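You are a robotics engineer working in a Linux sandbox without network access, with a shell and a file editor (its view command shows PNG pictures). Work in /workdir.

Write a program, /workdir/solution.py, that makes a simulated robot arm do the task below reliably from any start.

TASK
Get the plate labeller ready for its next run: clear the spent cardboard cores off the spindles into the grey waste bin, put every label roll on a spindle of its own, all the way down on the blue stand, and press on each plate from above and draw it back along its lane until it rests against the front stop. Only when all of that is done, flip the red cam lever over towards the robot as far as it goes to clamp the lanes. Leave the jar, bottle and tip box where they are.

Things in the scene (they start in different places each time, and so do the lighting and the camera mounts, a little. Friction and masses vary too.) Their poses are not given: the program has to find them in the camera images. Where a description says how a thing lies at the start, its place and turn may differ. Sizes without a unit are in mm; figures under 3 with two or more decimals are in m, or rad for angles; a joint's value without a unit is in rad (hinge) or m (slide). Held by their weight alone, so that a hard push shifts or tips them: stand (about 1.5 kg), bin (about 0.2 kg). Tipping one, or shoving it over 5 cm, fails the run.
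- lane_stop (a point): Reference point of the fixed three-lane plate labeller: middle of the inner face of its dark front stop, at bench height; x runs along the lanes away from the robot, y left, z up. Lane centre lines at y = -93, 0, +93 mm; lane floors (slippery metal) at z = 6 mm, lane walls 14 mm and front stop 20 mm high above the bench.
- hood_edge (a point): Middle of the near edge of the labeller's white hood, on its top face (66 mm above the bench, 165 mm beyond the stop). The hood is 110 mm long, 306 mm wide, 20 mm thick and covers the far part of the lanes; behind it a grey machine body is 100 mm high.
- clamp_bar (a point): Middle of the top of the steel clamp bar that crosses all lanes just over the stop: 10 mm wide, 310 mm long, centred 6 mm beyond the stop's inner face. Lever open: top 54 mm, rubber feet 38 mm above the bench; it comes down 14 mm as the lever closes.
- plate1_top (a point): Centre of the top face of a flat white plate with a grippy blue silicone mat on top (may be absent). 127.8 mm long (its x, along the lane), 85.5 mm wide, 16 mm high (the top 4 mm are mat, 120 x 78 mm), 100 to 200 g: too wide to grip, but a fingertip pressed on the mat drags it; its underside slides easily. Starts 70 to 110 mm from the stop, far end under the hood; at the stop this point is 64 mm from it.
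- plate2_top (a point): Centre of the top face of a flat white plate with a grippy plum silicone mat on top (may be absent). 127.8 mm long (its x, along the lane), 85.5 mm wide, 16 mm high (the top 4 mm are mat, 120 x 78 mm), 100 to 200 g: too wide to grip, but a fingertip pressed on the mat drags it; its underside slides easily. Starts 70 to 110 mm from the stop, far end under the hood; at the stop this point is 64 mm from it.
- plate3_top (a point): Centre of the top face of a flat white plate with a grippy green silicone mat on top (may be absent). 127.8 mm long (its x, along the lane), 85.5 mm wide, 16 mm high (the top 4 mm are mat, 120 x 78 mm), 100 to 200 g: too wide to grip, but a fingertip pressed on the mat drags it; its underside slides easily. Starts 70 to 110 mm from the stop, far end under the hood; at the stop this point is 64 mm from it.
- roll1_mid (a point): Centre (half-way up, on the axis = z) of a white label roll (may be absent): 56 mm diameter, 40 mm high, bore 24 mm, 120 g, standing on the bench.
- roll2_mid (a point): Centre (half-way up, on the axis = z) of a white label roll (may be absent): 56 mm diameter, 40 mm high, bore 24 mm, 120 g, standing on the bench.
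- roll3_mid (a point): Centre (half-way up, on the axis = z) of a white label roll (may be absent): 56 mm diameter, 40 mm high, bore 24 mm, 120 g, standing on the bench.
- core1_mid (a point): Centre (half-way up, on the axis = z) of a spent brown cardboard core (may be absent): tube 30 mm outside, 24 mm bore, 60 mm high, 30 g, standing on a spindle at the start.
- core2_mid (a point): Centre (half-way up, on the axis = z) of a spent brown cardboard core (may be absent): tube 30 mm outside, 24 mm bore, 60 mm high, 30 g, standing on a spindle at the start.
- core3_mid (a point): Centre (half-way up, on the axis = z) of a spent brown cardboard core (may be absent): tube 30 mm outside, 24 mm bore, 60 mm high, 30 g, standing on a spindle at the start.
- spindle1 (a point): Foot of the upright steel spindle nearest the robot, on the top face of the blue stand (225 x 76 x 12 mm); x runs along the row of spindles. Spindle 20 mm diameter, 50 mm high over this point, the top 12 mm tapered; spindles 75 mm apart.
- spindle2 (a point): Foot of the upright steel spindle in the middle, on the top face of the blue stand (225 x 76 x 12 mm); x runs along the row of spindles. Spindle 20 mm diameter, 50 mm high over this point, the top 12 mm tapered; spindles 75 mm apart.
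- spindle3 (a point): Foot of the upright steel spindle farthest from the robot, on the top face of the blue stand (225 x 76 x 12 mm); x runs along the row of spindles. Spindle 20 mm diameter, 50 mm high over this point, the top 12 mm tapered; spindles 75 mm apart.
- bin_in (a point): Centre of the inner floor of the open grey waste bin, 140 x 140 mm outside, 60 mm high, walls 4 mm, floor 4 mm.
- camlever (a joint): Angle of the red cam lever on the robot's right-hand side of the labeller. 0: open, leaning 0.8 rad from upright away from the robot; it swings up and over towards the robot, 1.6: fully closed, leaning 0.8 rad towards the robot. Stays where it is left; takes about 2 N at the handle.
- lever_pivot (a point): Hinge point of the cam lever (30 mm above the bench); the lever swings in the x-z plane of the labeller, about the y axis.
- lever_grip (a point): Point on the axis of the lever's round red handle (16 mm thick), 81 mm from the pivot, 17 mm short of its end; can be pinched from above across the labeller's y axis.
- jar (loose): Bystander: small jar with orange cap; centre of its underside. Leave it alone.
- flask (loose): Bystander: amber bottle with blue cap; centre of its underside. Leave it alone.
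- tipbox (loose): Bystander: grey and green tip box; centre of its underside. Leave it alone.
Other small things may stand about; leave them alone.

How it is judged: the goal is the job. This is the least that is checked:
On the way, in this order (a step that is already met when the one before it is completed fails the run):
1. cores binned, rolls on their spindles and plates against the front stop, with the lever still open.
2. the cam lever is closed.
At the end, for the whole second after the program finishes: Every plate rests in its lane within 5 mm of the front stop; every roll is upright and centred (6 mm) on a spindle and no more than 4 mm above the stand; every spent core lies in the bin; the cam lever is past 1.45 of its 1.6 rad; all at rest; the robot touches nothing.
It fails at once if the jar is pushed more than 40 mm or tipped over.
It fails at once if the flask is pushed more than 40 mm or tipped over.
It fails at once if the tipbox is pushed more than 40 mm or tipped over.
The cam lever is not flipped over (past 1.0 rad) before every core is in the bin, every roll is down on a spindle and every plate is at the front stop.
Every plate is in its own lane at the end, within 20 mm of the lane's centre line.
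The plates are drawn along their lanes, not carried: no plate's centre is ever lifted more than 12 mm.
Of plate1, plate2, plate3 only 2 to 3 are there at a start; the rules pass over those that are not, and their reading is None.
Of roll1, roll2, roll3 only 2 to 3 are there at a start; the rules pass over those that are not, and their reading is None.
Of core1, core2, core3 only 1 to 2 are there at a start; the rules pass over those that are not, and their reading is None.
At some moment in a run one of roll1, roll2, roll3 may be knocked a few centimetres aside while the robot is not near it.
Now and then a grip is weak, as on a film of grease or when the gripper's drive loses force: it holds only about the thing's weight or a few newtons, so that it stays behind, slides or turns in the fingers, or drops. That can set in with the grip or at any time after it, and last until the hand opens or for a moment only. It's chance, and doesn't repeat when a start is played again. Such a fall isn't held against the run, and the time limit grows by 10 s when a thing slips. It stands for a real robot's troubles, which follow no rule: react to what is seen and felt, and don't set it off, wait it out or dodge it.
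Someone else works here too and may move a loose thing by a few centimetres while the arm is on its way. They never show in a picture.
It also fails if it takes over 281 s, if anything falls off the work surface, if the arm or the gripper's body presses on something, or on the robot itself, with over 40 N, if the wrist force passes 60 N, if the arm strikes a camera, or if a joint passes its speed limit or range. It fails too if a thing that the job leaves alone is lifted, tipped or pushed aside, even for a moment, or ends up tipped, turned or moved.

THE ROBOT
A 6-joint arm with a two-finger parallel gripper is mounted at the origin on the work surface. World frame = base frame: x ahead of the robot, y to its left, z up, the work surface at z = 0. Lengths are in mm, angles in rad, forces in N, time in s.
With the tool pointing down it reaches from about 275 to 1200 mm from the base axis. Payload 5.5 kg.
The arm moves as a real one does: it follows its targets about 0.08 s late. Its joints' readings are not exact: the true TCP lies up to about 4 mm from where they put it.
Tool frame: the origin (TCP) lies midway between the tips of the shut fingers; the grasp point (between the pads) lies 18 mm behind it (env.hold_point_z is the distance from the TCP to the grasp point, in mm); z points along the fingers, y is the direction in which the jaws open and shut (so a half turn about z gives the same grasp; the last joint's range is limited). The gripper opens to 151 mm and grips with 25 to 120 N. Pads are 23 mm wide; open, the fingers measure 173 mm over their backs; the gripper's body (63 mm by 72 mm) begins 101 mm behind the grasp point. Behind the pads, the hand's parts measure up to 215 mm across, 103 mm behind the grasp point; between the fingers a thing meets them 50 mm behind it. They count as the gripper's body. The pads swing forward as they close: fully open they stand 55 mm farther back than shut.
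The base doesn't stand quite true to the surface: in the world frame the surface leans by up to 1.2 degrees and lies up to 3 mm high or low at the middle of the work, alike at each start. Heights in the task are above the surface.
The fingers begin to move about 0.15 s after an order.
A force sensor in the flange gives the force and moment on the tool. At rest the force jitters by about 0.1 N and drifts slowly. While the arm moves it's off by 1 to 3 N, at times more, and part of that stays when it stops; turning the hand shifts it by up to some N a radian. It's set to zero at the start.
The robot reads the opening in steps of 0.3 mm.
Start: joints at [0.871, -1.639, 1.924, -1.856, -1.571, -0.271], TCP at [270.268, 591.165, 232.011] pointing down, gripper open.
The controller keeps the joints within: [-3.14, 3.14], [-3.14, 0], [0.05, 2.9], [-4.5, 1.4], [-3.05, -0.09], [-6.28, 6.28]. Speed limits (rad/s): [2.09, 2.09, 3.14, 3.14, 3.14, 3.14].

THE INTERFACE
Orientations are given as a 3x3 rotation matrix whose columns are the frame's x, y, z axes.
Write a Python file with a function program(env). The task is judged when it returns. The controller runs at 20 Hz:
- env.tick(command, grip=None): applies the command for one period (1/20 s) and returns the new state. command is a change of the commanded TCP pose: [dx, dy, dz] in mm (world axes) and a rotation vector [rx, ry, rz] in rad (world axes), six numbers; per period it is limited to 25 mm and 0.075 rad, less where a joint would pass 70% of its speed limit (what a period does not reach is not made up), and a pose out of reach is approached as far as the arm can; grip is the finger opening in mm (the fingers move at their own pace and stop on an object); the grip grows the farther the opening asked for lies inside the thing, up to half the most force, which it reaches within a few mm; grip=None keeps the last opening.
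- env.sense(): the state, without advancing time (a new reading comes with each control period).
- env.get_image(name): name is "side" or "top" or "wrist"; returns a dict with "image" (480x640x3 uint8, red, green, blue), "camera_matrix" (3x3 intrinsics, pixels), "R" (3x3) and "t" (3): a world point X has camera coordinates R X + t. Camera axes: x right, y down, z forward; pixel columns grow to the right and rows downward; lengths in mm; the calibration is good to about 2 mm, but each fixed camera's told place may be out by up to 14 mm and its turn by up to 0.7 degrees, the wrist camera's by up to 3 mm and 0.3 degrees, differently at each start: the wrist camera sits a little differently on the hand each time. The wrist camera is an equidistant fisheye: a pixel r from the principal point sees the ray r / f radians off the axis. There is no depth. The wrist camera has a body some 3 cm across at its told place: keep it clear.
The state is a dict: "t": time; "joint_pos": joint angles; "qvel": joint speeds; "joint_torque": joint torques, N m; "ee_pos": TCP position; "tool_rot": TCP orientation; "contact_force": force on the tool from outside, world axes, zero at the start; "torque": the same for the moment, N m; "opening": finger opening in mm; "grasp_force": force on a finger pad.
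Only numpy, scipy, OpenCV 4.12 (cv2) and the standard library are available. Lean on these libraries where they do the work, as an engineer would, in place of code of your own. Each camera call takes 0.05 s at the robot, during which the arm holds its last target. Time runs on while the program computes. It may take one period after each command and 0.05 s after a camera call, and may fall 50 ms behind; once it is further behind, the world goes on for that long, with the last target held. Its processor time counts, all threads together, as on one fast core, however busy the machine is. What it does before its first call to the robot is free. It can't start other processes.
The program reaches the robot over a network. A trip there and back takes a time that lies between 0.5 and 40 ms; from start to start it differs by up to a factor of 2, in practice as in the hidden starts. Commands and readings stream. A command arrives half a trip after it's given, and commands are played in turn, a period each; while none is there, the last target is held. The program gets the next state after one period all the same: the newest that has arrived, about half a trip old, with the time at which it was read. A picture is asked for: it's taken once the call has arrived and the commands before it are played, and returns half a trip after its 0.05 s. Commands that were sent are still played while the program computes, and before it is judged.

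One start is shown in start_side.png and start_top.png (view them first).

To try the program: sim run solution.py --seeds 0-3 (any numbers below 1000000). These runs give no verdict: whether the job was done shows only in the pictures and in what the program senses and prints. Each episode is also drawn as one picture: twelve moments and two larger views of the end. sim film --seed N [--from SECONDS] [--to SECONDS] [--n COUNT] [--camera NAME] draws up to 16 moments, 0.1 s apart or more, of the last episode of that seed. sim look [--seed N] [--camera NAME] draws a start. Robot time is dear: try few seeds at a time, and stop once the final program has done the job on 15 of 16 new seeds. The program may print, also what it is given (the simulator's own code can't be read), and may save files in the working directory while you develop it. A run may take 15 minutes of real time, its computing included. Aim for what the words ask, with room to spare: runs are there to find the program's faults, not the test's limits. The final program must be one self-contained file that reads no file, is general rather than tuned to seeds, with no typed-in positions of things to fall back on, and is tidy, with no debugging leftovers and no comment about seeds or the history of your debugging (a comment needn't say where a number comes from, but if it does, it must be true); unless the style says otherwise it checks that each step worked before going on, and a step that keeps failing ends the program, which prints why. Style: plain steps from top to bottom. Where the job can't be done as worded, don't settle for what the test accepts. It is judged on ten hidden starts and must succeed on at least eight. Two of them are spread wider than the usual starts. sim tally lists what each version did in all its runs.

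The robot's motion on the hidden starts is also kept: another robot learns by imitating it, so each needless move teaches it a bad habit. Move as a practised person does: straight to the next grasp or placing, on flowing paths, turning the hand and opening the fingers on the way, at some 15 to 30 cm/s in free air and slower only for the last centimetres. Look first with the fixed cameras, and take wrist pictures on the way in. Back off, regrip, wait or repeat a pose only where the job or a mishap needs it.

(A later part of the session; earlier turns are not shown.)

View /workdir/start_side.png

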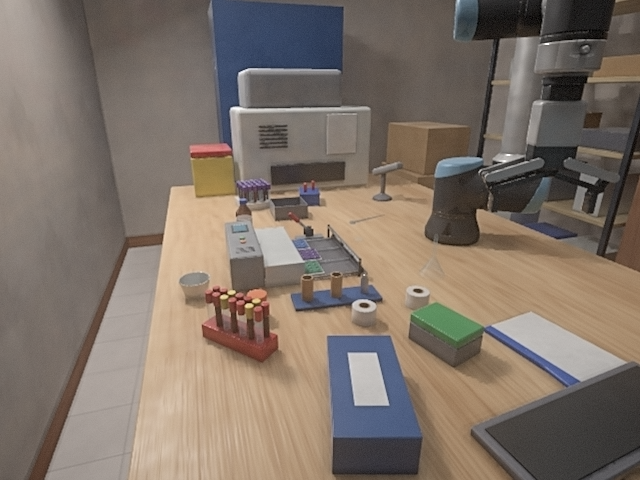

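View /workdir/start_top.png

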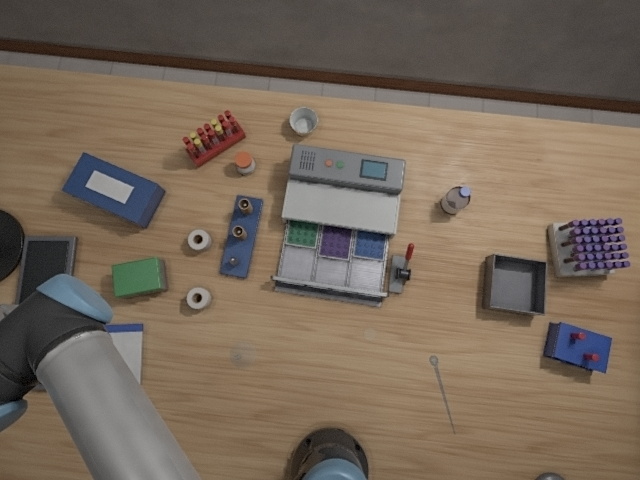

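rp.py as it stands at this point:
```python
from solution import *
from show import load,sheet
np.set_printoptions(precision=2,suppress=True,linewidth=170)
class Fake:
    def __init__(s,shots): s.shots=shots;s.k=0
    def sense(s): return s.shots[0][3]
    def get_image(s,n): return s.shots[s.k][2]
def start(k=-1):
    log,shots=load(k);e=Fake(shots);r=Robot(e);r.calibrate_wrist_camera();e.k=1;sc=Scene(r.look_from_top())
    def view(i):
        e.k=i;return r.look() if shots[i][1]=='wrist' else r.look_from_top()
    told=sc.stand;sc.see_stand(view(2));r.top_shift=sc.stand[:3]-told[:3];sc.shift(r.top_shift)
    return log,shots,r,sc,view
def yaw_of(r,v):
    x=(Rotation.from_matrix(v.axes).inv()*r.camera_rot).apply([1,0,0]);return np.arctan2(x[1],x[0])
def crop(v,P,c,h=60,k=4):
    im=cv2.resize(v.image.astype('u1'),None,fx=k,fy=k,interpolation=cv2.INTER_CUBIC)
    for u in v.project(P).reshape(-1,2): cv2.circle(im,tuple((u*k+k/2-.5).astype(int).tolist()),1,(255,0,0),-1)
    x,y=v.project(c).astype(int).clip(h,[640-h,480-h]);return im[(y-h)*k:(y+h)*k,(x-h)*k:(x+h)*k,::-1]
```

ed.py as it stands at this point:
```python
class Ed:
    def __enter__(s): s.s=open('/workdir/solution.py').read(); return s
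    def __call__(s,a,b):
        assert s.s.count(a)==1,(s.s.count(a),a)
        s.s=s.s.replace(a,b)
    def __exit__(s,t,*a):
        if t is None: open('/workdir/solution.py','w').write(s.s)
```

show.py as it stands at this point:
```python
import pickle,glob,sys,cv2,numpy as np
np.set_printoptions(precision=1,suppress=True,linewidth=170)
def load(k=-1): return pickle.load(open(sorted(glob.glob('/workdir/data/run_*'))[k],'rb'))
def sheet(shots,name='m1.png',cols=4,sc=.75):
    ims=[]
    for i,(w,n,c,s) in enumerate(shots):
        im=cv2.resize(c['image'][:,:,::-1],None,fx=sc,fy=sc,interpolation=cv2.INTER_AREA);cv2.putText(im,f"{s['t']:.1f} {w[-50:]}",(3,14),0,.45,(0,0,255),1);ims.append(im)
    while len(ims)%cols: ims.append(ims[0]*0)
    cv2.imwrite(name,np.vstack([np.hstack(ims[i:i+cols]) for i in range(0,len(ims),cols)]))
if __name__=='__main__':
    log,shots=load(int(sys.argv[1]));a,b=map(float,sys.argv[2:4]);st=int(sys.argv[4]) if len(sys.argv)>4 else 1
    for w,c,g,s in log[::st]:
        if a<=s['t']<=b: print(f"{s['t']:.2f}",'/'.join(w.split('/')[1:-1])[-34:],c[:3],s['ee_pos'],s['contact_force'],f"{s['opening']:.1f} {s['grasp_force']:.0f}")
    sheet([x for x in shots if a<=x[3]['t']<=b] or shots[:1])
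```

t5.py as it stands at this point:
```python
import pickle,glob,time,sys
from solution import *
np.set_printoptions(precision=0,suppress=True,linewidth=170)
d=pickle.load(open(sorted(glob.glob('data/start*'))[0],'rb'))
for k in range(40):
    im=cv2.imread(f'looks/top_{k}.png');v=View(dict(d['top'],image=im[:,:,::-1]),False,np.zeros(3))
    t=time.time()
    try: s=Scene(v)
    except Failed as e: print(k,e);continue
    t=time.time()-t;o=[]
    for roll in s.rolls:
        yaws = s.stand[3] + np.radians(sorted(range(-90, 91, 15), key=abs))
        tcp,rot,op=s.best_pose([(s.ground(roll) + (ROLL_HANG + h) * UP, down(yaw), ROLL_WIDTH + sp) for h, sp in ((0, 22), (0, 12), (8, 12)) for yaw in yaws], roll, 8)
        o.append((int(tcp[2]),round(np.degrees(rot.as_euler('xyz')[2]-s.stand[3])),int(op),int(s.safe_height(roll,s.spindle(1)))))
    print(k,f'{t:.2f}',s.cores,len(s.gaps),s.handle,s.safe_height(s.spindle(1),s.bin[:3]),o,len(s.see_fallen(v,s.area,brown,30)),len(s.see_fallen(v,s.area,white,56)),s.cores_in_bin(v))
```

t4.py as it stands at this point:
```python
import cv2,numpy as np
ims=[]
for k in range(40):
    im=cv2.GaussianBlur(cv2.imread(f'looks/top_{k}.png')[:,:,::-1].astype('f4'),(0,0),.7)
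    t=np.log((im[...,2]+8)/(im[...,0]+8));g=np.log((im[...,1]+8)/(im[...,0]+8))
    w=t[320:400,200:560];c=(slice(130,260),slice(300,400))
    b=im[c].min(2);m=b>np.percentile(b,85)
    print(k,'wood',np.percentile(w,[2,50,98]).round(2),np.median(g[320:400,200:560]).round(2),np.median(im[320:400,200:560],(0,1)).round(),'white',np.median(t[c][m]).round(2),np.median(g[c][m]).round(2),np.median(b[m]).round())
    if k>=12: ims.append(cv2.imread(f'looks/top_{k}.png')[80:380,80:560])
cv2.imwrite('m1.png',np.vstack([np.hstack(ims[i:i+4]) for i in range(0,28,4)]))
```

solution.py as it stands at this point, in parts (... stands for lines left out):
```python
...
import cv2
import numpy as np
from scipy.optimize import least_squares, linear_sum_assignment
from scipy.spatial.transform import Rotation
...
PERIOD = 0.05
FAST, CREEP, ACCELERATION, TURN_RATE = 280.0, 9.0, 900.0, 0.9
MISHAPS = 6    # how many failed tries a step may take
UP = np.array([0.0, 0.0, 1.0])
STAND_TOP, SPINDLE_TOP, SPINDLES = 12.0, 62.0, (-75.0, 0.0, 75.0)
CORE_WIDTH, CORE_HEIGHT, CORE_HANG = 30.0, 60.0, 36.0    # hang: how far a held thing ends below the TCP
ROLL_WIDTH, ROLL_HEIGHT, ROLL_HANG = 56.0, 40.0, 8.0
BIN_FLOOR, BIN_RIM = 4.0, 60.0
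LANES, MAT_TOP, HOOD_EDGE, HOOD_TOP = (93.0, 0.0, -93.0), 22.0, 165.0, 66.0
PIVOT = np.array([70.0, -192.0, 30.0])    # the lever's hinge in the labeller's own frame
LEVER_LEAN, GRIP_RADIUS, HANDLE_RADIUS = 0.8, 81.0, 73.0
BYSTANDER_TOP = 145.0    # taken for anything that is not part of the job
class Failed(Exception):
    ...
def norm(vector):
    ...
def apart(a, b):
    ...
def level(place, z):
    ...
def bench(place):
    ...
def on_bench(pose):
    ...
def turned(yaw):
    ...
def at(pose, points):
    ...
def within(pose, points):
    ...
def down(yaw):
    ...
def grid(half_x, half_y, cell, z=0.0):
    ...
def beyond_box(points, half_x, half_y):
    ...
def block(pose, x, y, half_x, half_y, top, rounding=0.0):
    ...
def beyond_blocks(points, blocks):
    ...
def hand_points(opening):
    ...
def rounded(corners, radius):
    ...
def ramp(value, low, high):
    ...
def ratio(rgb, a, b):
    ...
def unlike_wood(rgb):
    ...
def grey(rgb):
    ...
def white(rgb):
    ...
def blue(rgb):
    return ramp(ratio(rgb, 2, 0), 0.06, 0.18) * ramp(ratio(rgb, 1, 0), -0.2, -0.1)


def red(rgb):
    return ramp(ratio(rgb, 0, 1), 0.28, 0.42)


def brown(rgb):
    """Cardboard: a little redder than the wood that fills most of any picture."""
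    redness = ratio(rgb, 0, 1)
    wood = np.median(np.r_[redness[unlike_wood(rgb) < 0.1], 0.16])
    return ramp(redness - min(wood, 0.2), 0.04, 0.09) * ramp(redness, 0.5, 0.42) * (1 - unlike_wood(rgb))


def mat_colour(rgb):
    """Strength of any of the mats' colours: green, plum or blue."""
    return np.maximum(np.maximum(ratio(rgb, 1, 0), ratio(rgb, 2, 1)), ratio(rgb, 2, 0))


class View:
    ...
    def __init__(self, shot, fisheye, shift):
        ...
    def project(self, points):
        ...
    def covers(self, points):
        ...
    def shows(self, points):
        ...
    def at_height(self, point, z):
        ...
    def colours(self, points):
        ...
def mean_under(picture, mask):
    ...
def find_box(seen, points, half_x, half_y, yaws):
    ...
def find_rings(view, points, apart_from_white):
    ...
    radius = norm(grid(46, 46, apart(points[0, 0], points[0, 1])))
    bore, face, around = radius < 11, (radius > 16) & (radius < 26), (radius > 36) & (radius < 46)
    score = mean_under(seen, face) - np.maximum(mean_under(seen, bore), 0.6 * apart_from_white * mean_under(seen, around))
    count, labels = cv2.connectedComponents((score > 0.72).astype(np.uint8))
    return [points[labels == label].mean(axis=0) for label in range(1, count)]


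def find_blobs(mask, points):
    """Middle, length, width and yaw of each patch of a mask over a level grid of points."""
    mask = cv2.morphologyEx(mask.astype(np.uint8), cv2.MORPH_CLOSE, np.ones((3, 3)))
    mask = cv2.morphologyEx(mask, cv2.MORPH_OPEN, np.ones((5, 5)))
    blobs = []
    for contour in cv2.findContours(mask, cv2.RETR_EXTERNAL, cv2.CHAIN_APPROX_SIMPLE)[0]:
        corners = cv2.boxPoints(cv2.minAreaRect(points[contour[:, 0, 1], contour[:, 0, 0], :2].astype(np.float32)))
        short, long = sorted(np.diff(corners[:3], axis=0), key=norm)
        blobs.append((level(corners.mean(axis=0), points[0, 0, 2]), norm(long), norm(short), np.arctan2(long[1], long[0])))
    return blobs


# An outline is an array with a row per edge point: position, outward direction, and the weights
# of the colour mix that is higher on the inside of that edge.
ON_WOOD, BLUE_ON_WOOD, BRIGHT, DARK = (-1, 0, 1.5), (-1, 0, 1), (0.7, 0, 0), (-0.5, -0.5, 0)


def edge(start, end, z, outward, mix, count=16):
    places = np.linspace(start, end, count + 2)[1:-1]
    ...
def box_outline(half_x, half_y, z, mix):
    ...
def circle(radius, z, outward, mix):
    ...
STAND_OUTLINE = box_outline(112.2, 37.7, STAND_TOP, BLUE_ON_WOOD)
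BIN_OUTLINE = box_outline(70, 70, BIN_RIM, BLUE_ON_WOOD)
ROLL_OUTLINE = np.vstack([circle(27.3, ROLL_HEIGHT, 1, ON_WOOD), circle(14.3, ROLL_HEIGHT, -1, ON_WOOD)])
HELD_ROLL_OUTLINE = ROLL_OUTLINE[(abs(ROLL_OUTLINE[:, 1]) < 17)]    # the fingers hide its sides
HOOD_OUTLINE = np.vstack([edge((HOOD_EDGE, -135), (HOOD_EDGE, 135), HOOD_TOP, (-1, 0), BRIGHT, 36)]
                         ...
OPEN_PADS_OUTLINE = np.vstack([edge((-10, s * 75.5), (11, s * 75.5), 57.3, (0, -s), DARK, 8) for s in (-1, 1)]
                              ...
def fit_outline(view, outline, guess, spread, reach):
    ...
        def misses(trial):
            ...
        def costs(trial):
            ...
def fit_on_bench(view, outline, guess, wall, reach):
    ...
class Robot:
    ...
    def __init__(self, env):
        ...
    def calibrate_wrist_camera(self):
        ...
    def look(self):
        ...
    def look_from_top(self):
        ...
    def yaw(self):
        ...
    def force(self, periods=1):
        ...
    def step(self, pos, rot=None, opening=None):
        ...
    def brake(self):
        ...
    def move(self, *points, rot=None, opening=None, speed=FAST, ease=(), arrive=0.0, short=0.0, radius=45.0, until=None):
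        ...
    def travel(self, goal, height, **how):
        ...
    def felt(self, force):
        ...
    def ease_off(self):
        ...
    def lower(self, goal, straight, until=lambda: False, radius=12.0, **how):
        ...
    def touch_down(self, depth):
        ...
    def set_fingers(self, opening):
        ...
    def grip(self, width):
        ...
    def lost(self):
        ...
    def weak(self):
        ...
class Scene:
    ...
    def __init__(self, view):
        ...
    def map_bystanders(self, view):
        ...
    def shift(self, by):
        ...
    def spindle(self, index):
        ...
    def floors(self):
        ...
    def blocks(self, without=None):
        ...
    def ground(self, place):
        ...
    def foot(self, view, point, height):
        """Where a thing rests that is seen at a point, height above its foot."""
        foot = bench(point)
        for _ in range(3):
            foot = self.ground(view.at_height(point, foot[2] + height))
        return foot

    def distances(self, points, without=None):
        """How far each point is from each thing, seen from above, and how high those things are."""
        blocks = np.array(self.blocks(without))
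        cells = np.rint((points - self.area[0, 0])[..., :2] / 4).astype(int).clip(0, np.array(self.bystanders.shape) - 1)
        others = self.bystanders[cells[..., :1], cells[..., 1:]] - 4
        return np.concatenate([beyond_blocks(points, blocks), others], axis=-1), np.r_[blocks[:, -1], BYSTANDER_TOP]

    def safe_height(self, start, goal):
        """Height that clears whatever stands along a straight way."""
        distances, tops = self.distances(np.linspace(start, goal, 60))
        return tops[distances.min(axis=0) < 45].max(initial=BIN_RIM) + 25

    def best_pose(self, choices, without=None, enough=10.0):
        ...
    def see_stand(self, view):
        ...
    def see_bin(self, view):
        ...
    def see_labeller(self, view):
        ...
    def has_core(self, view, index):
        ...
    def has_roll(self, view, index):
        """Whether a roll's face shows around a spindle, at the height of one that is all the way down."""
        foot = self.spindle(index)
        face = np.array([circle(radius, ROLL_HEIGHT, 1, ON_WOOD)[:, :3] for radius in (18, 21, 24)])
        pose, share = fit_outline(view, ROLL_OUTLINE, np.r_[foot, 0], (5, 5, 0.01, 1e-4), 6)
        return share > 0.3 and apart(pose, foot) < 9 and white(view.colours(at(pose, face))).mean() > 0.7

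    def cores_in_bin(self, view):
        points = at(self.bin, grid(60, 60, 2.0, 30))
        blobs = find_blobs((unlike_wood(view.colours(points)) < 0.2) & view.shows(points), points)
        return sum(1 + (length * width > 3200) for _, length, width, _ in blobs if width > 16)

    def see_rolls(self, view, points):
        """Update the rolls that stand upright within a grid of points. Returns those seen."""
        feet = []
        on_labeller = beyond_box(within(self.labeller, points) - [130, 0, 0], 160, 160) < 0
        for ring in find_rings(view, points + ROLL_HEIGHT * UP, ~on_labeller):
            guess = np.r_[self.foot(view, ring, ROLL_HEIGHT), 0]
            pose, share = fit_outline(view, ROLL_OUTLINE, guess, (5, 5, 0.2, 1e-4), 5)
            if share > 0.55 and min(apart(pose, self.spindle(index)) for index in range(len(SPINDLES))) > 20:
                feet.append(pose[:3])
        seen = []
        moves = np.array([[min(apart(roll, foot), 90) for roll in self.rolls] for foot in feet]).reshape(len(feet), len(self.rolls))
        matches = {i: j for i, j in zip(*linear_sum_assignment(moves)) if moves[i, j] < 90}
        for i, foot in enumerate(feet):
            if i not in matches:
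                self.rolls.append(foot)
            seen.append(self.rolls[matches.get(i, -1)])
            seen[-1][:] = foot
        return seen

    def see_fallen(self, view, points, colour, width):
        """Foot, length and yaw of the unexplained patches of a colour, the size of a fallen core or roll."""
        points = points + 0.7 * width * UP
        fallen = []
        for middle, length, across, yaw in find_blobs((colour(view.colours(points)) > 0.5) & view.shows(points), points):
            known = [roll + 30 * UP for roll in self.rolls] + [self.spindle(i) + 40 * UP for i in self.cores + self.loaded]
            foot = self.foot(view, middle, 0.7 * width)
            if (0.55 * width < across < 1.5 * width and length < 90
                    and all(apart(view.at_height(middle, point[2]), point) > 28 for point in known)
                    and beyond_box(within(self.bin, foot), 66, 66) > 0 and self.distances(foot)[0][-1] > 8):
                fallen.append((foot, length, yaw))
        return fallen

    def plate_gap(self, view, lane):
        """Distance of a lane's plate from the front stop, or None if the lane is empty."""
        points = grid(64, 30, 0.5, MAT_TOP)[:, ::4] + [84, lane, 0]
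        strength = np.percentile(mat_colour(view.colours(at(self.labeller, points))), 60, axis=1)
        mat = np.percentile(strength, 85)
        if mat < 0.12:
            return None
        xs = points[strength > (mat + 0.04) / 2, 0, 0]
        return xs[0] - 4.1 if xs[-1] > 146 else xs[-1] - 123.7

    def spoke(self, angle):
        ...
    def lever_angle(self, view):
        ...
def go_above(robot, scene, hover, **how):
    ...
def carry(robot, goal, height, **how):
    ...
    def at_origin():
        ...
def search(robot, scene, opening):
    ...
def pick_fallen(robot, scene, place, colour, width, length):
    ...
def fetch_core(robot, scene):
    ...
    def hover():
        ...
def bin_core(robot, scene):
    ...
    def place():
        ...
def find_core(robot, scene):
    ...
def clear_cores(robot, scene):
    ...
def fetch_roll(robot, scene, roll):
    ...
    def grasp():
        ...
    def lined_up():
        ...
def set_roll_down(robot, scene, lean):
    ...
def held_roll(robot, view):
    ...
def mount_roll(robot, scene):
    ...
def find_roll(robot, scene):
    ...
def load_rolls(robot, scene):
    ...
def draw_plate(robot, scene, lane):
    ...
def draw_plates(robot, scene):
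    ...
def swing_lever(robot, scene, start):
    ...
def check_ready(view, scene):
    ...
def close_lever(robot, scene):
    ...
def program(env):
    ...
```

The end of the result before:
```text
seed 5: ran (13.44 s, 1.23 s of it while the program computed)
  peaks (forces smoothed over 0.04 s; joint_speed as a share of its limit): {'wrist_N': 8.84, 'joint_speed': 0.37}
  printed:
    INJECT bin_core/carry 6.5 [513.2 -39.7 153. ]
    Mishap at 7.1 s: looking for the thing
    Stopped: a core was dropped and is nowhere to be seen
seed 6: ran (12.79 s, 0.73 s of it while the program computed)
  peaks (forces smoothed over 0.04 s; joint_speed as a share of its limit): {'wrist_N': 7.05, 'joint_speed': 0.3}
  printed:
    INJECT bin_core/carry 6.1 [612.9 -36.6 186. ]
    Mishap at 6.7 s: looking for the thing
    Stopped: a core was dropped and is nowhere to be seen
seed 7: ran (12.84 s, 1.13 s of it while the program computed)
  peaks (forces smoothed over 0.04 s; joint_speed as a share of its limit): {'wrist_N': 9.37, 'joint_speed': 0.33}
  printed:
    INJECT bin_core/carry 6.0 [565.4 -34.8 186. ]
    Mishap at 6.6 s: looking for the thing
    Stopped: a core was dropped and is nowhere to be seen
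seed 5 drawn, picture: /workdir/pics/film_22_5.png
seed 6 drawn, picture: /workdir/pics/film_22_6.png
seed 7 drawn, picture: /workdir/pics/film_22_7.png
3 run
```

```bash
cd /workdir; python3 - <<'E'
from rp import *
a=[]
for k in (-3,-2,-1):
    l,s=load(k);a+=[x for x in s if 'search' in x[0]]
sheet(a,cols=3,sc=1)
E
```

View /workdir/m1.png

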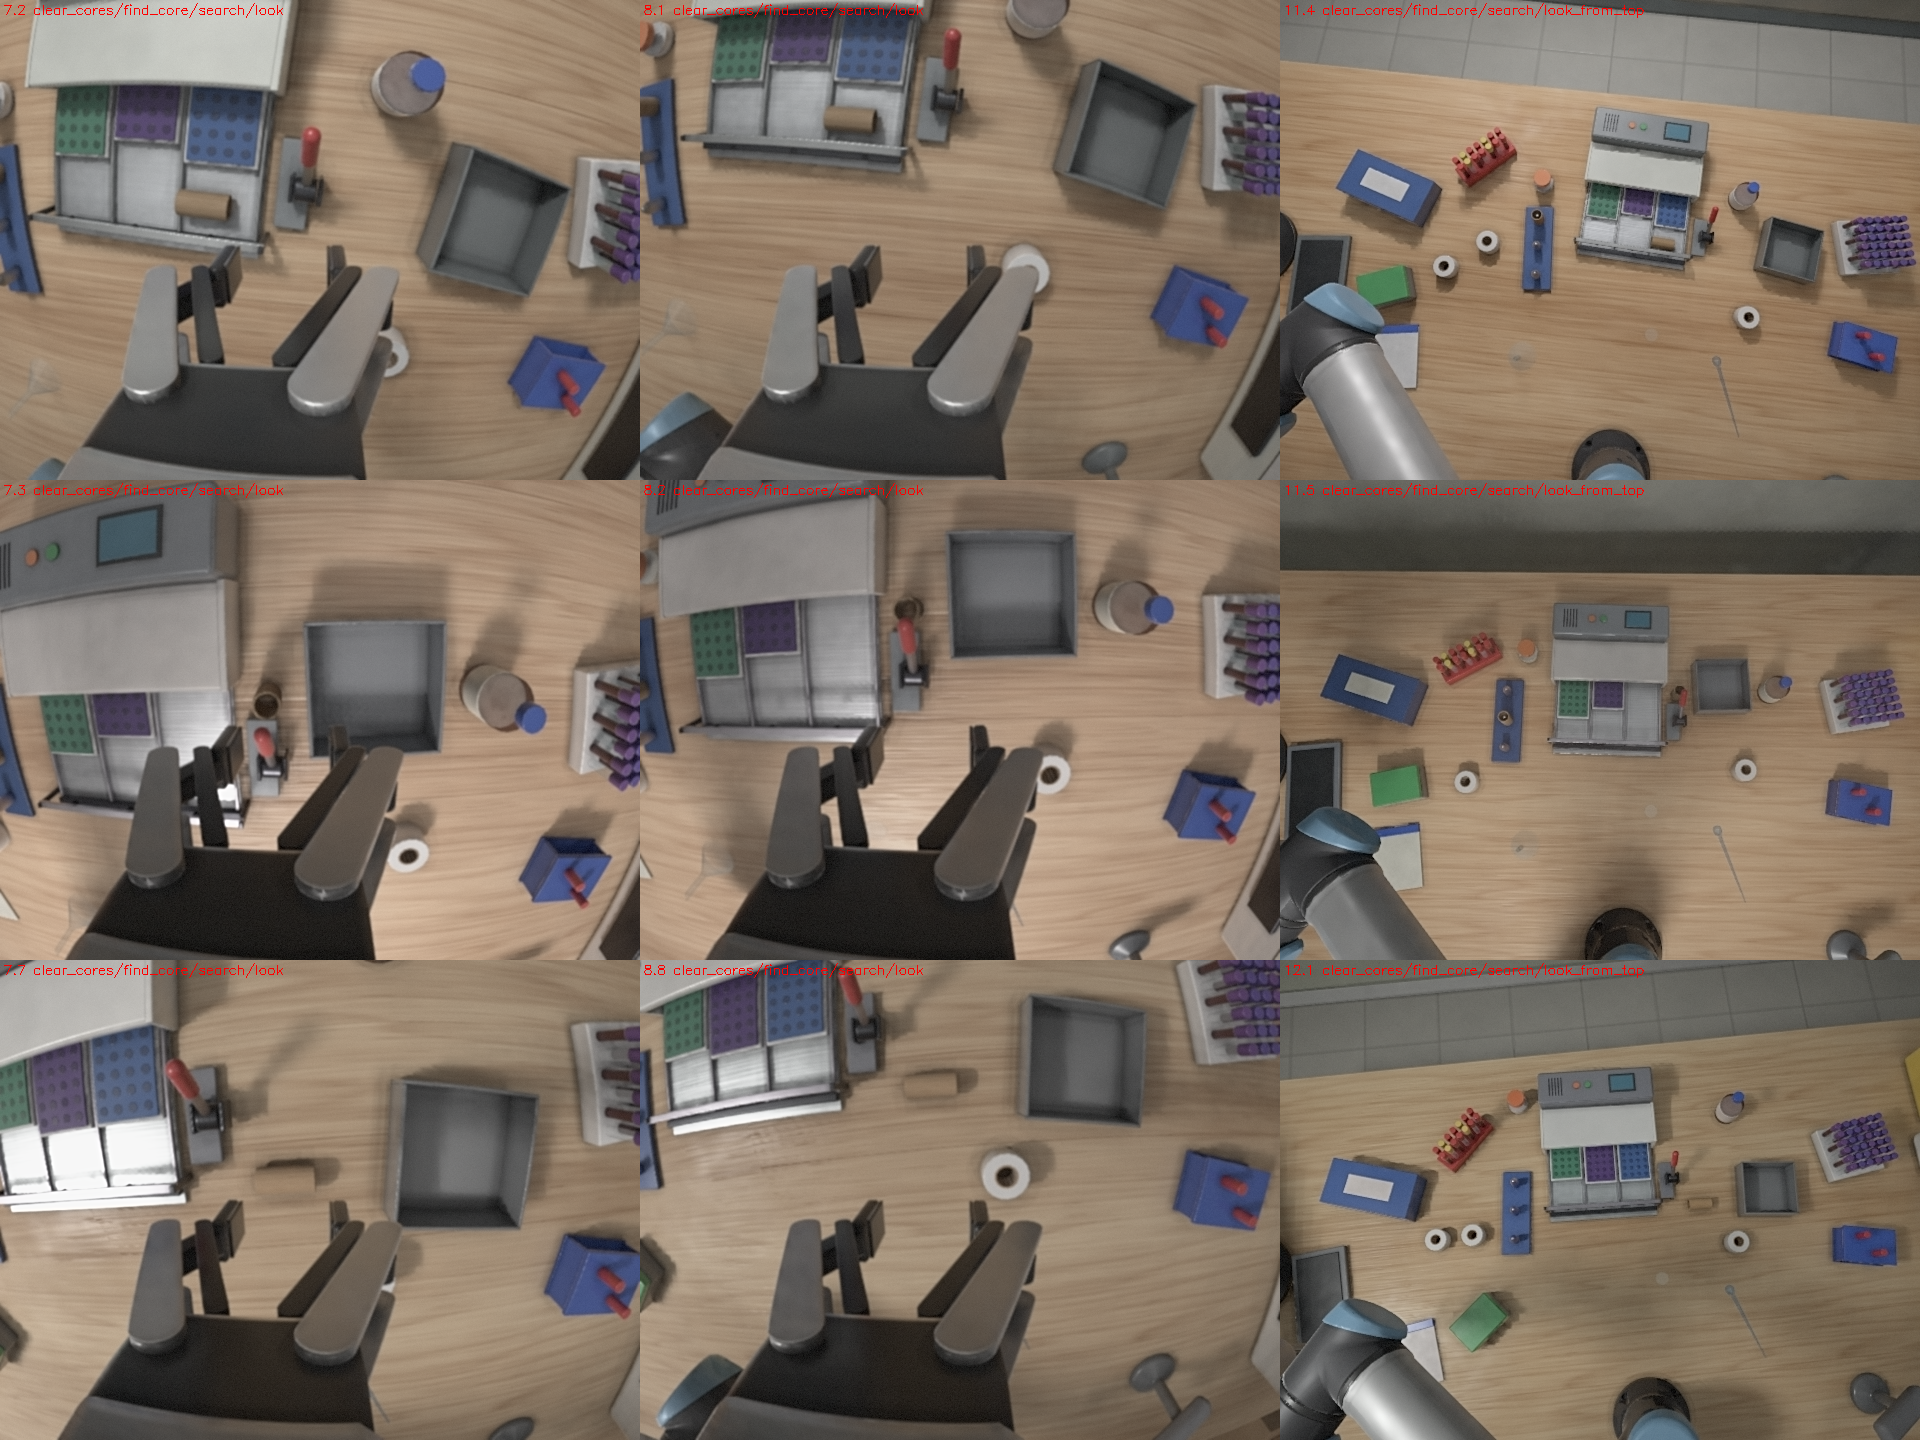

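```bash
cd /workdir; ls data/run_* | tail -3 > drops1.txt; python3 - <<'E'
from rp import *
rows=[]
for k,c in ((-3,(205,205)),(-2,(265,220)),(-1,(285,215))):
    l,s=load(k);im=[x for x in s if 'search' in x[0]][0][2]['image'];x,y=c
    tp=[x for x in s if 'search' in x[0]][2][2]['image']
    a=cv2.GaussianBlur(im[y-100:y+60,x-100:x+100].astype('f4'),(0,0),1.2)
    f=[a[:,:,::-1]]+[cv2.applyColorMap((ramp(v,lo,hi)*255).astype('u1'),cv2.COLORMAP_JET) for v,lo,hi in ((ratio(a,0,1),.05,.35),(ratio(a,0,2),.2,.8))]
    rows.append(cv2.resize(np.hstack(f).astype('u1'),None,fx=3,fy=3))
cv2.imwrite('m1.png',np.vstack(rows))
E
```

View /workdir/m1.png

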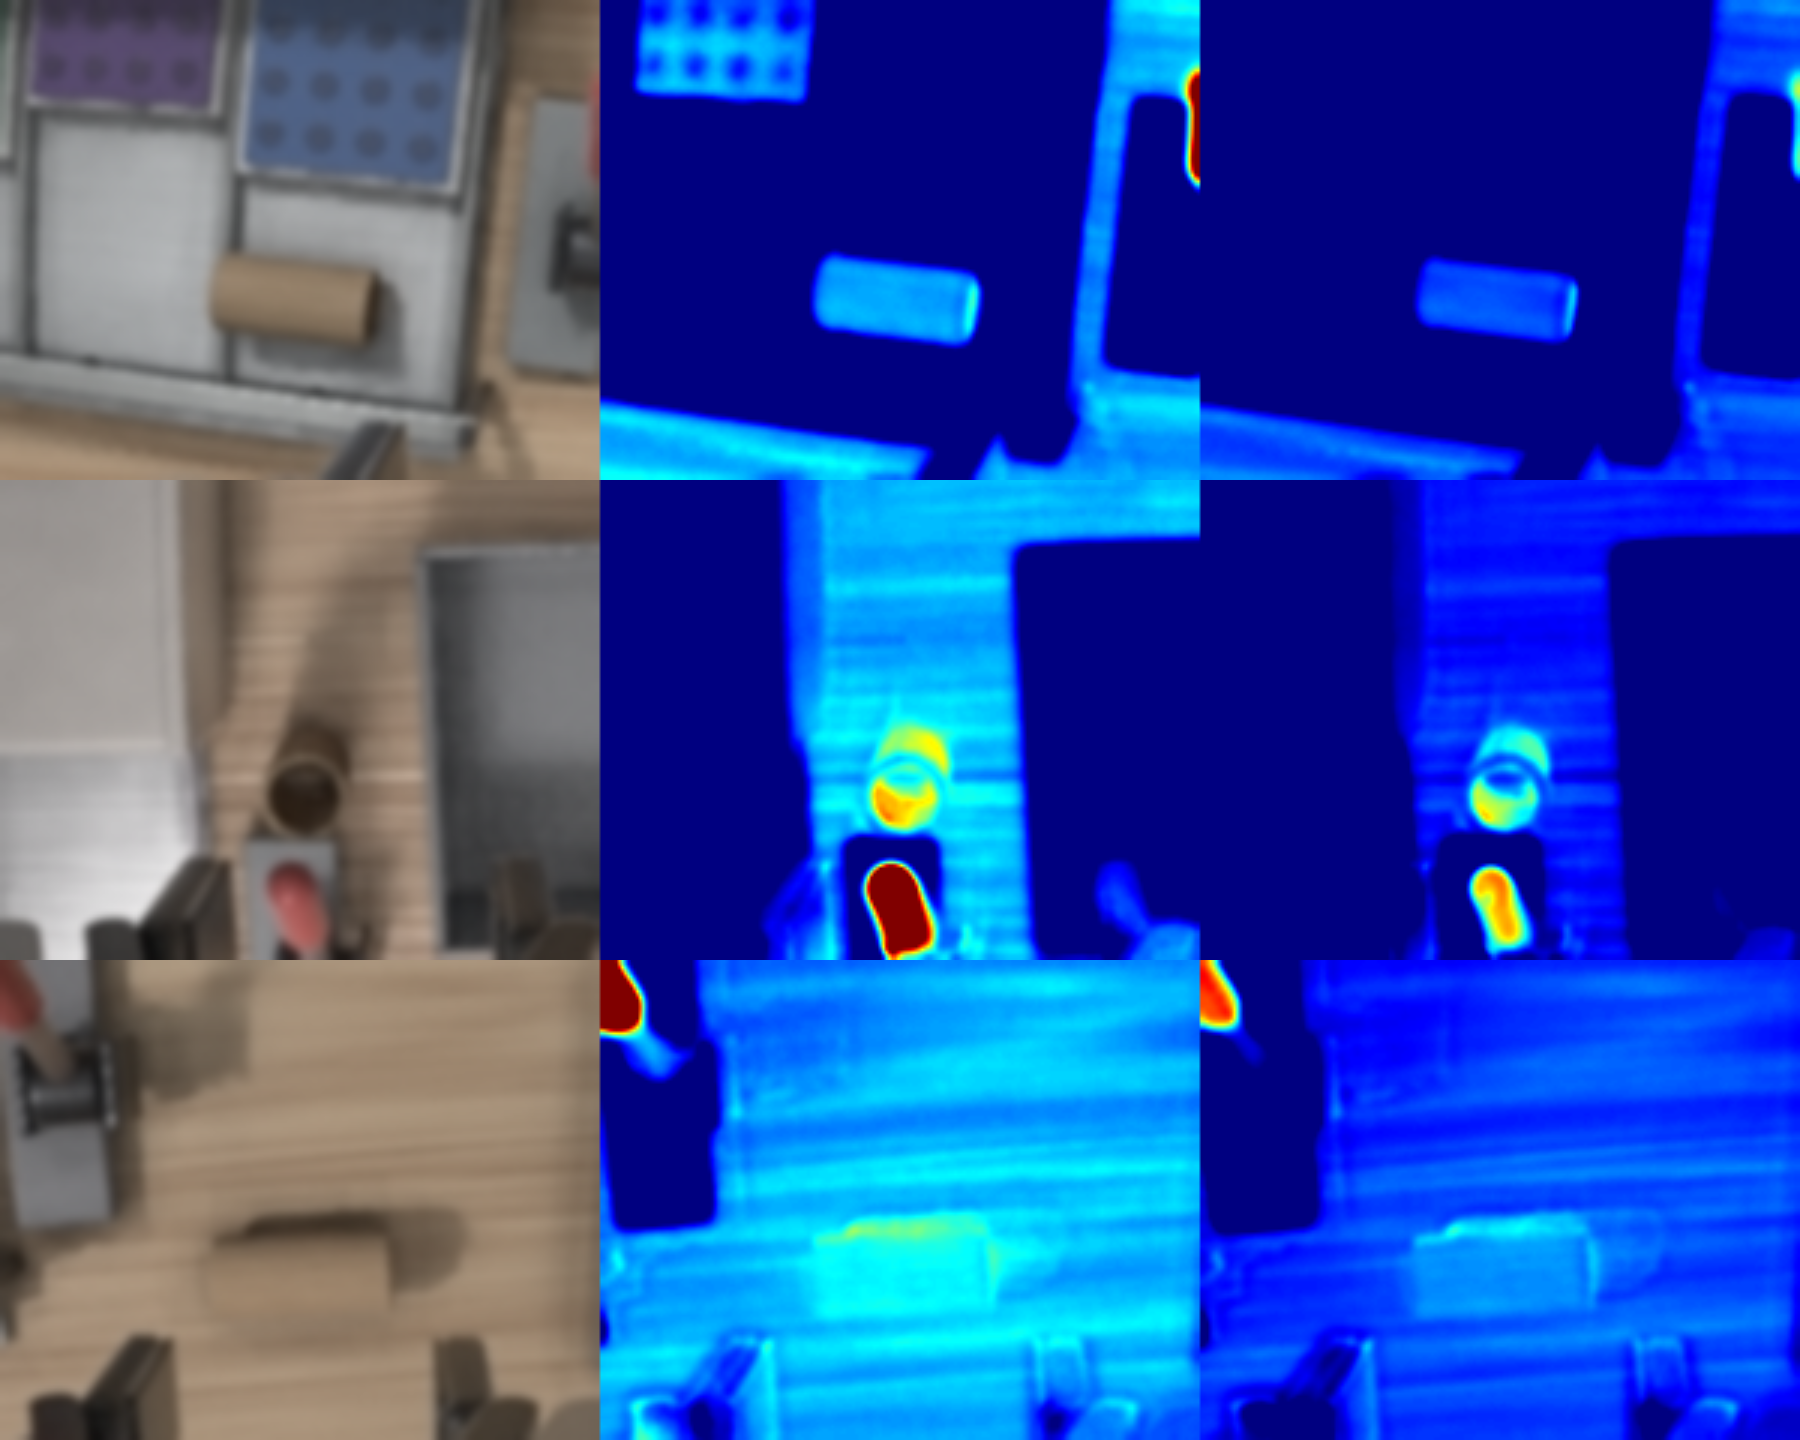

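```bash
cd /workdir; python3 - <<'E'
from ed import Ed
with Ed() as rep:
    def cut(a,b,new=''):
        i=rep.s.index(a);j=rep.s.index(b,i);rep.s=rep.s[:i]+new+rep.s[j:]
    cut('def brown(rgb):','def mat_colour','''def cardboard(rgb):
    """Rises with brownness, scaled so that a core stands out by about 0.4 even from the wood."""
    return 8 * ratio(rgb, 0, 2).clip(0.2, 0.55) * (1 - 0.6 * red(rgb))


''')
    cut('def find_blobs(','# An outline is','''def find_patch(seen, points, allowed, half_x, half_y, yaws):
    """Score, place and yaw of the rectangle that stands out best from a colour map by its weakest side."""
    kernel = grid(50, 50, apart(points[0, 0], points[0, 1]))
    contrasts = []
    for yaw in yaws:
        x, y, _ = np.moveaxis(kernel @ turned(yaw), -1, 0)
        sides = [(s * x - half_x, abs(y) < half_y - 3) for s in (-1, 1)] + [(s * y - half_y, abs(x) < half_x - 3) for s in (-1, 1)]
        contrasts.append([mean_under(seen, span & (out < 0) & (out > -9)) - mean_under(seen, span & (out > 0) & (out < 9))
                          for out, span in sides])
    weakest = np.min(contrasts, axis=1) * allowed
    _, row, column = np.unravel_index(weakest.argmax(), weakest.shape)
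    rivals = (weakest >= 0.7 * weakest.max()) & (apart(points, points[row, column]) < 8)
    turn, row, column = np.unravel_index((np.sum(contrasts, axis=1) * rivals).argmax(), weakest.shape)
    return weakest.max(), points[row, column], yaws[turn]


''')
    cut('    def see_fallen(','    def plate_gap(','''    def see_fallen(self, view, points, colour, width, length):
        """Foot and axis yaw of a fallen tube, a core or a roll, or None. One on its end has no yaw."""
        def match(height, half_x, yaws):
            plane = points + height * UP
            allowed = view.shows(plane) & (beyond_box(within(self.bin, plane), 66, 66) > 0) & (self.from_bystanders(plane) > 14)
            for known in [roll + 35 * UP for roll in self.rolls] + [self.spindle(i) + 35 * UP for i in range(len(SPINDLES))]:
                allowed &= apart(plane, view.at_height(known, plane[0, 0, 2])) > 28
            score, middle, yaw = find_patch(colour(view.colours(plane)), plane, allowed, half_x, width / 2, yaws)
            return score, self.foot(view, middle, height), yaw

        lying = match(0.6 * width, length / 2, np.arange(0, np.pi, np.pi / 18))
        on_end = match(length, width / 2, [0, np.pi / 4]) if length > width else (0,)
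        self.dbg = lying, on_end
        if max(lying[0], on_end[0]) < 0.2:
            return None
        return lying[1:] if lying[0] > on_end[0] else (on_end[1], None)

''')
    cut('    def distances(','    def safe_height(','''    def from_bystanders(self, points):
        cells = np.rint((points - self.area[0, 0])[..., :2] / 4).astype(int).clip(0, np.array(self.bystanders.shape) - 1)
        return self.bystanders[cells[..., 0], cells[..., 1]] - 4

    def distances(self, points, without=None):
        """How far each point is from each thing, seen from above, and how high those things are."""
        blocks = np.array(self.blocks(without))
        distances = np.concatenate([beyond_blocks(points, blocks), self.from_bystanders(points)[..., None]], axis=-1)
        return distances, np.r_[blocks[:, -1], BYSTANDER_TOP]

''')
    cut('    def cores_in_bin(','    def see_rolls(','''    def cores_in_bin(self, view):
        points = at(self.bin, grid(60, 60, 2.0, 30))
        brown = ((unlike_wood(view.colours(points)) < 0.3) & view.shows(points)).astype(np.uint8)
        stats = cv2.connectedComponentsWithStats(cv2.morphologyEx(brown, cv2.MORPH_OPEN, np.ones((5, 5))))[2]
        return sum(1 + (area > 2600) for area in 4 * stats[1:, cv2.CC_STAT_AREA] if area > 400)

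''')
E
cat > t7.py <<'E'
from rp import *
import show,glob,time,pickle
files=sorted(glob.glob('/workdir/data/run_*'))
for f in open('drops1.txt').read().split():
    log,shots,r,sc,view=start(files.index('/workdir/'+f));sc.cores=sc.cores[1:]
    for i,s in enumerate(shots):
        if 'search' in s[0]:
            v=view(i);P=grid(200,250,2.5)+bench(v.tcp) if v.fisheye else sc.area
            t=time.time();sc.see_fallen(v,P,cardboard,30,60);print(sc.dbg,round(time.time()-t,2))
            sc.see_fallen(v,P,white,56,40);print('     white',sc.dbg[0])
d=pickle.load(open(sorted(glob.glob('data/start*'))[0],'rb'))
for k in range(0,40,2):
    v=View(dict(d['top'],image=cv2.imread(f'looks/top_{k}.png')[:,:,::-1]),False,np.zeros(3));sc=Scene(v)
    sc.see_fallen(v,sc.area,cardboard,30,60);a=sc.dbg;sc.see_fallen(v,sc.area,white,56,40);print(k,*[f'{x[0]:.2f} {x[1][:2].round()}' for x in (*a,sc.dbg[0])])
E
python3 t7.py | sed 's/np.float..//g; s/array//g'
```

```text
(((0.743173), ([574.94, -83.72,   3.91]), (1.5707963267948966)), ((0.3550279), ([584.93, -83.96,   3.82]), 0.7853981633974483)) 2.51
     white ((0.27542073), ([ 550.38, -135.28,    3.61]), (2.2689280275926285))
(((0.6220099), ([572.25, -84.88,   3.92]), (1.5707963267948966)), ((0.4046228), ([ 662.44, -175.33,   -3.67]), 0)) 1.53
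     white ((0.23607269), ([ 596.9 , -124.22,    3.34]), (2.443460952792061))
(((0.859763), ([573.22, -78.39,   3.97]), (1.5707963267948966)), ((0.57694054), ([561.21, -78.36,   4.07]), 0.7853981633974483)) 3.47
     white ((0.23959947), ([ 533.35, -118.26,    3.91]), (1.2217304763960306))
(((0.38646007), ([ 645.98, -157.84,   -3.37]), (2.2689280275926285)), ((0.7648487), ([ 653.48, -152.85,   -3.38]), 0)) 1.69
     white ((0.19244617), ([832.78,  -5.55,  96.59]), (0.6981317007977318))
(((0.26452303), ([ 637.  , -156.66,   -3.28]), (1.0471975511965976)), ((0.25884295), ([ 644.51, -146.66,   -3.25]), 0)) 1.69
     white ((0.21244366), ([ 641.96, -357.51,   -5.23]), (0.17453292519943295))
(((0.37521052), ([ 657.88, -129.13,   -3.19]), (2.0943951023931953)), ((0.33793306), ([ 605.75, -165.23,   -3.12]), 0.7853981633974483)) 3.12
     white ((0.23303083), ([878.39,  79.43,  -2.97]), (2.2689280275926285))
(((0.21392703), ([ 514.48, -113.6 ,   -1.9 ]), (2.6179938779914944)), ((0.28914785), ([ 553.69, -464.95,   -5.55]), 0.7853981633974483)) 1.67
     white ((0.2400151), ([ 571.74, -125.88,   -2.47]), (1.5707963267948966))
(((0.15576196), ([ 447.86, -315.44,   -3.28]), (1.9198621771937625)), ((0.3656726), ([ 500.41, -456.83,   -5.04]), 0.7853981633974483)) 1.47
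     white ((0.55570614), ([ 638.28, -125.02,   -2.99]), (1.5707963267948966))
(((0.43249583), ([865.75, 232.71,  -1.42]), (2.6179938779914944)), ((0.46264958), ([488.82, 351.95,   2.73]), 0.7853981633974483)) 3.07
     white ((0.2427352), ([895.3 , -88.19,  -4.7 ]), (2.443460952792061))
0 0.37 [ 508. -249.] 0.42 [ 524. -241.] 0.25 [ 577. -217.]
2 0.60 [ 557. -333.] 0.62 [ 565. -317.] 0.31 [ 508. -273.]
4 0.33 [ 360. -514.] 0.39 [ 501. -507.] 0.31 [ 468. -293.]
6 0.29 [340. 601.] 0.36 [ 593. -169.] 0.24 [475. 317.]
8 0.29 [584. 300.] 0.31 [943. -93.] 0.31 [ 589. -149.]
10 0.62 [ 557. -507.] 0.52 [ 537. -487.] 0.26 [ 818. -266.]
12 0.43 [703. 507.] 0.41 [ 802. -181.] 0.37 [ 572. -165.]
14 0.41 [ 512. -345.] 0.39 [ 533. -337.] 0.33 [ 553. -281.]
16 0.41 [ 537. -337.] 0.57 [ 529. -515.] 0.28 [ 420. -297.]
18 0.36 [ 537. -309.] 0.31 [532. 264.] 0.23 [ 476. -253.]
20 0.40 [756. 148.] 0.37 [ 553. -491.] 0.24 [ 593. -189.]
22 0.38 [ 537. -547.] 0.50 [ 505. -527.] 0.28 [ 569. -177.]
24 0.41 [ 557. -539.] 0.60 [ 521. -523.] 0.35 [ 714. -310.]
26 0.32 [723. 503.] 0.21 [480. 308.] 0.29 [ 532. -173.]
28 0.46 [ 537. -539.] 0.27 [ 533. -515.] 0.35 [ 508. -237.]
30 0.42 [588. 136.] 0.53 [544. 136.] 0.32 [ 585. -197.]
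32 0.33 [ 532. -217.] 0.48 [ 540. -209.] 0.24 [833.  12.]
34 0.46 [ 597. -515.] 0.40 [ 621. -495.] 0.32 [ 633. -261.]
36 0.32 [ 564. -173.] 0.33 [ 572. -157.] 0.24 [ 734. -253.]
38 0.33 [ 444. -462.] 0.28 [644. 268.] 0.34 [ 512. -249.]
```

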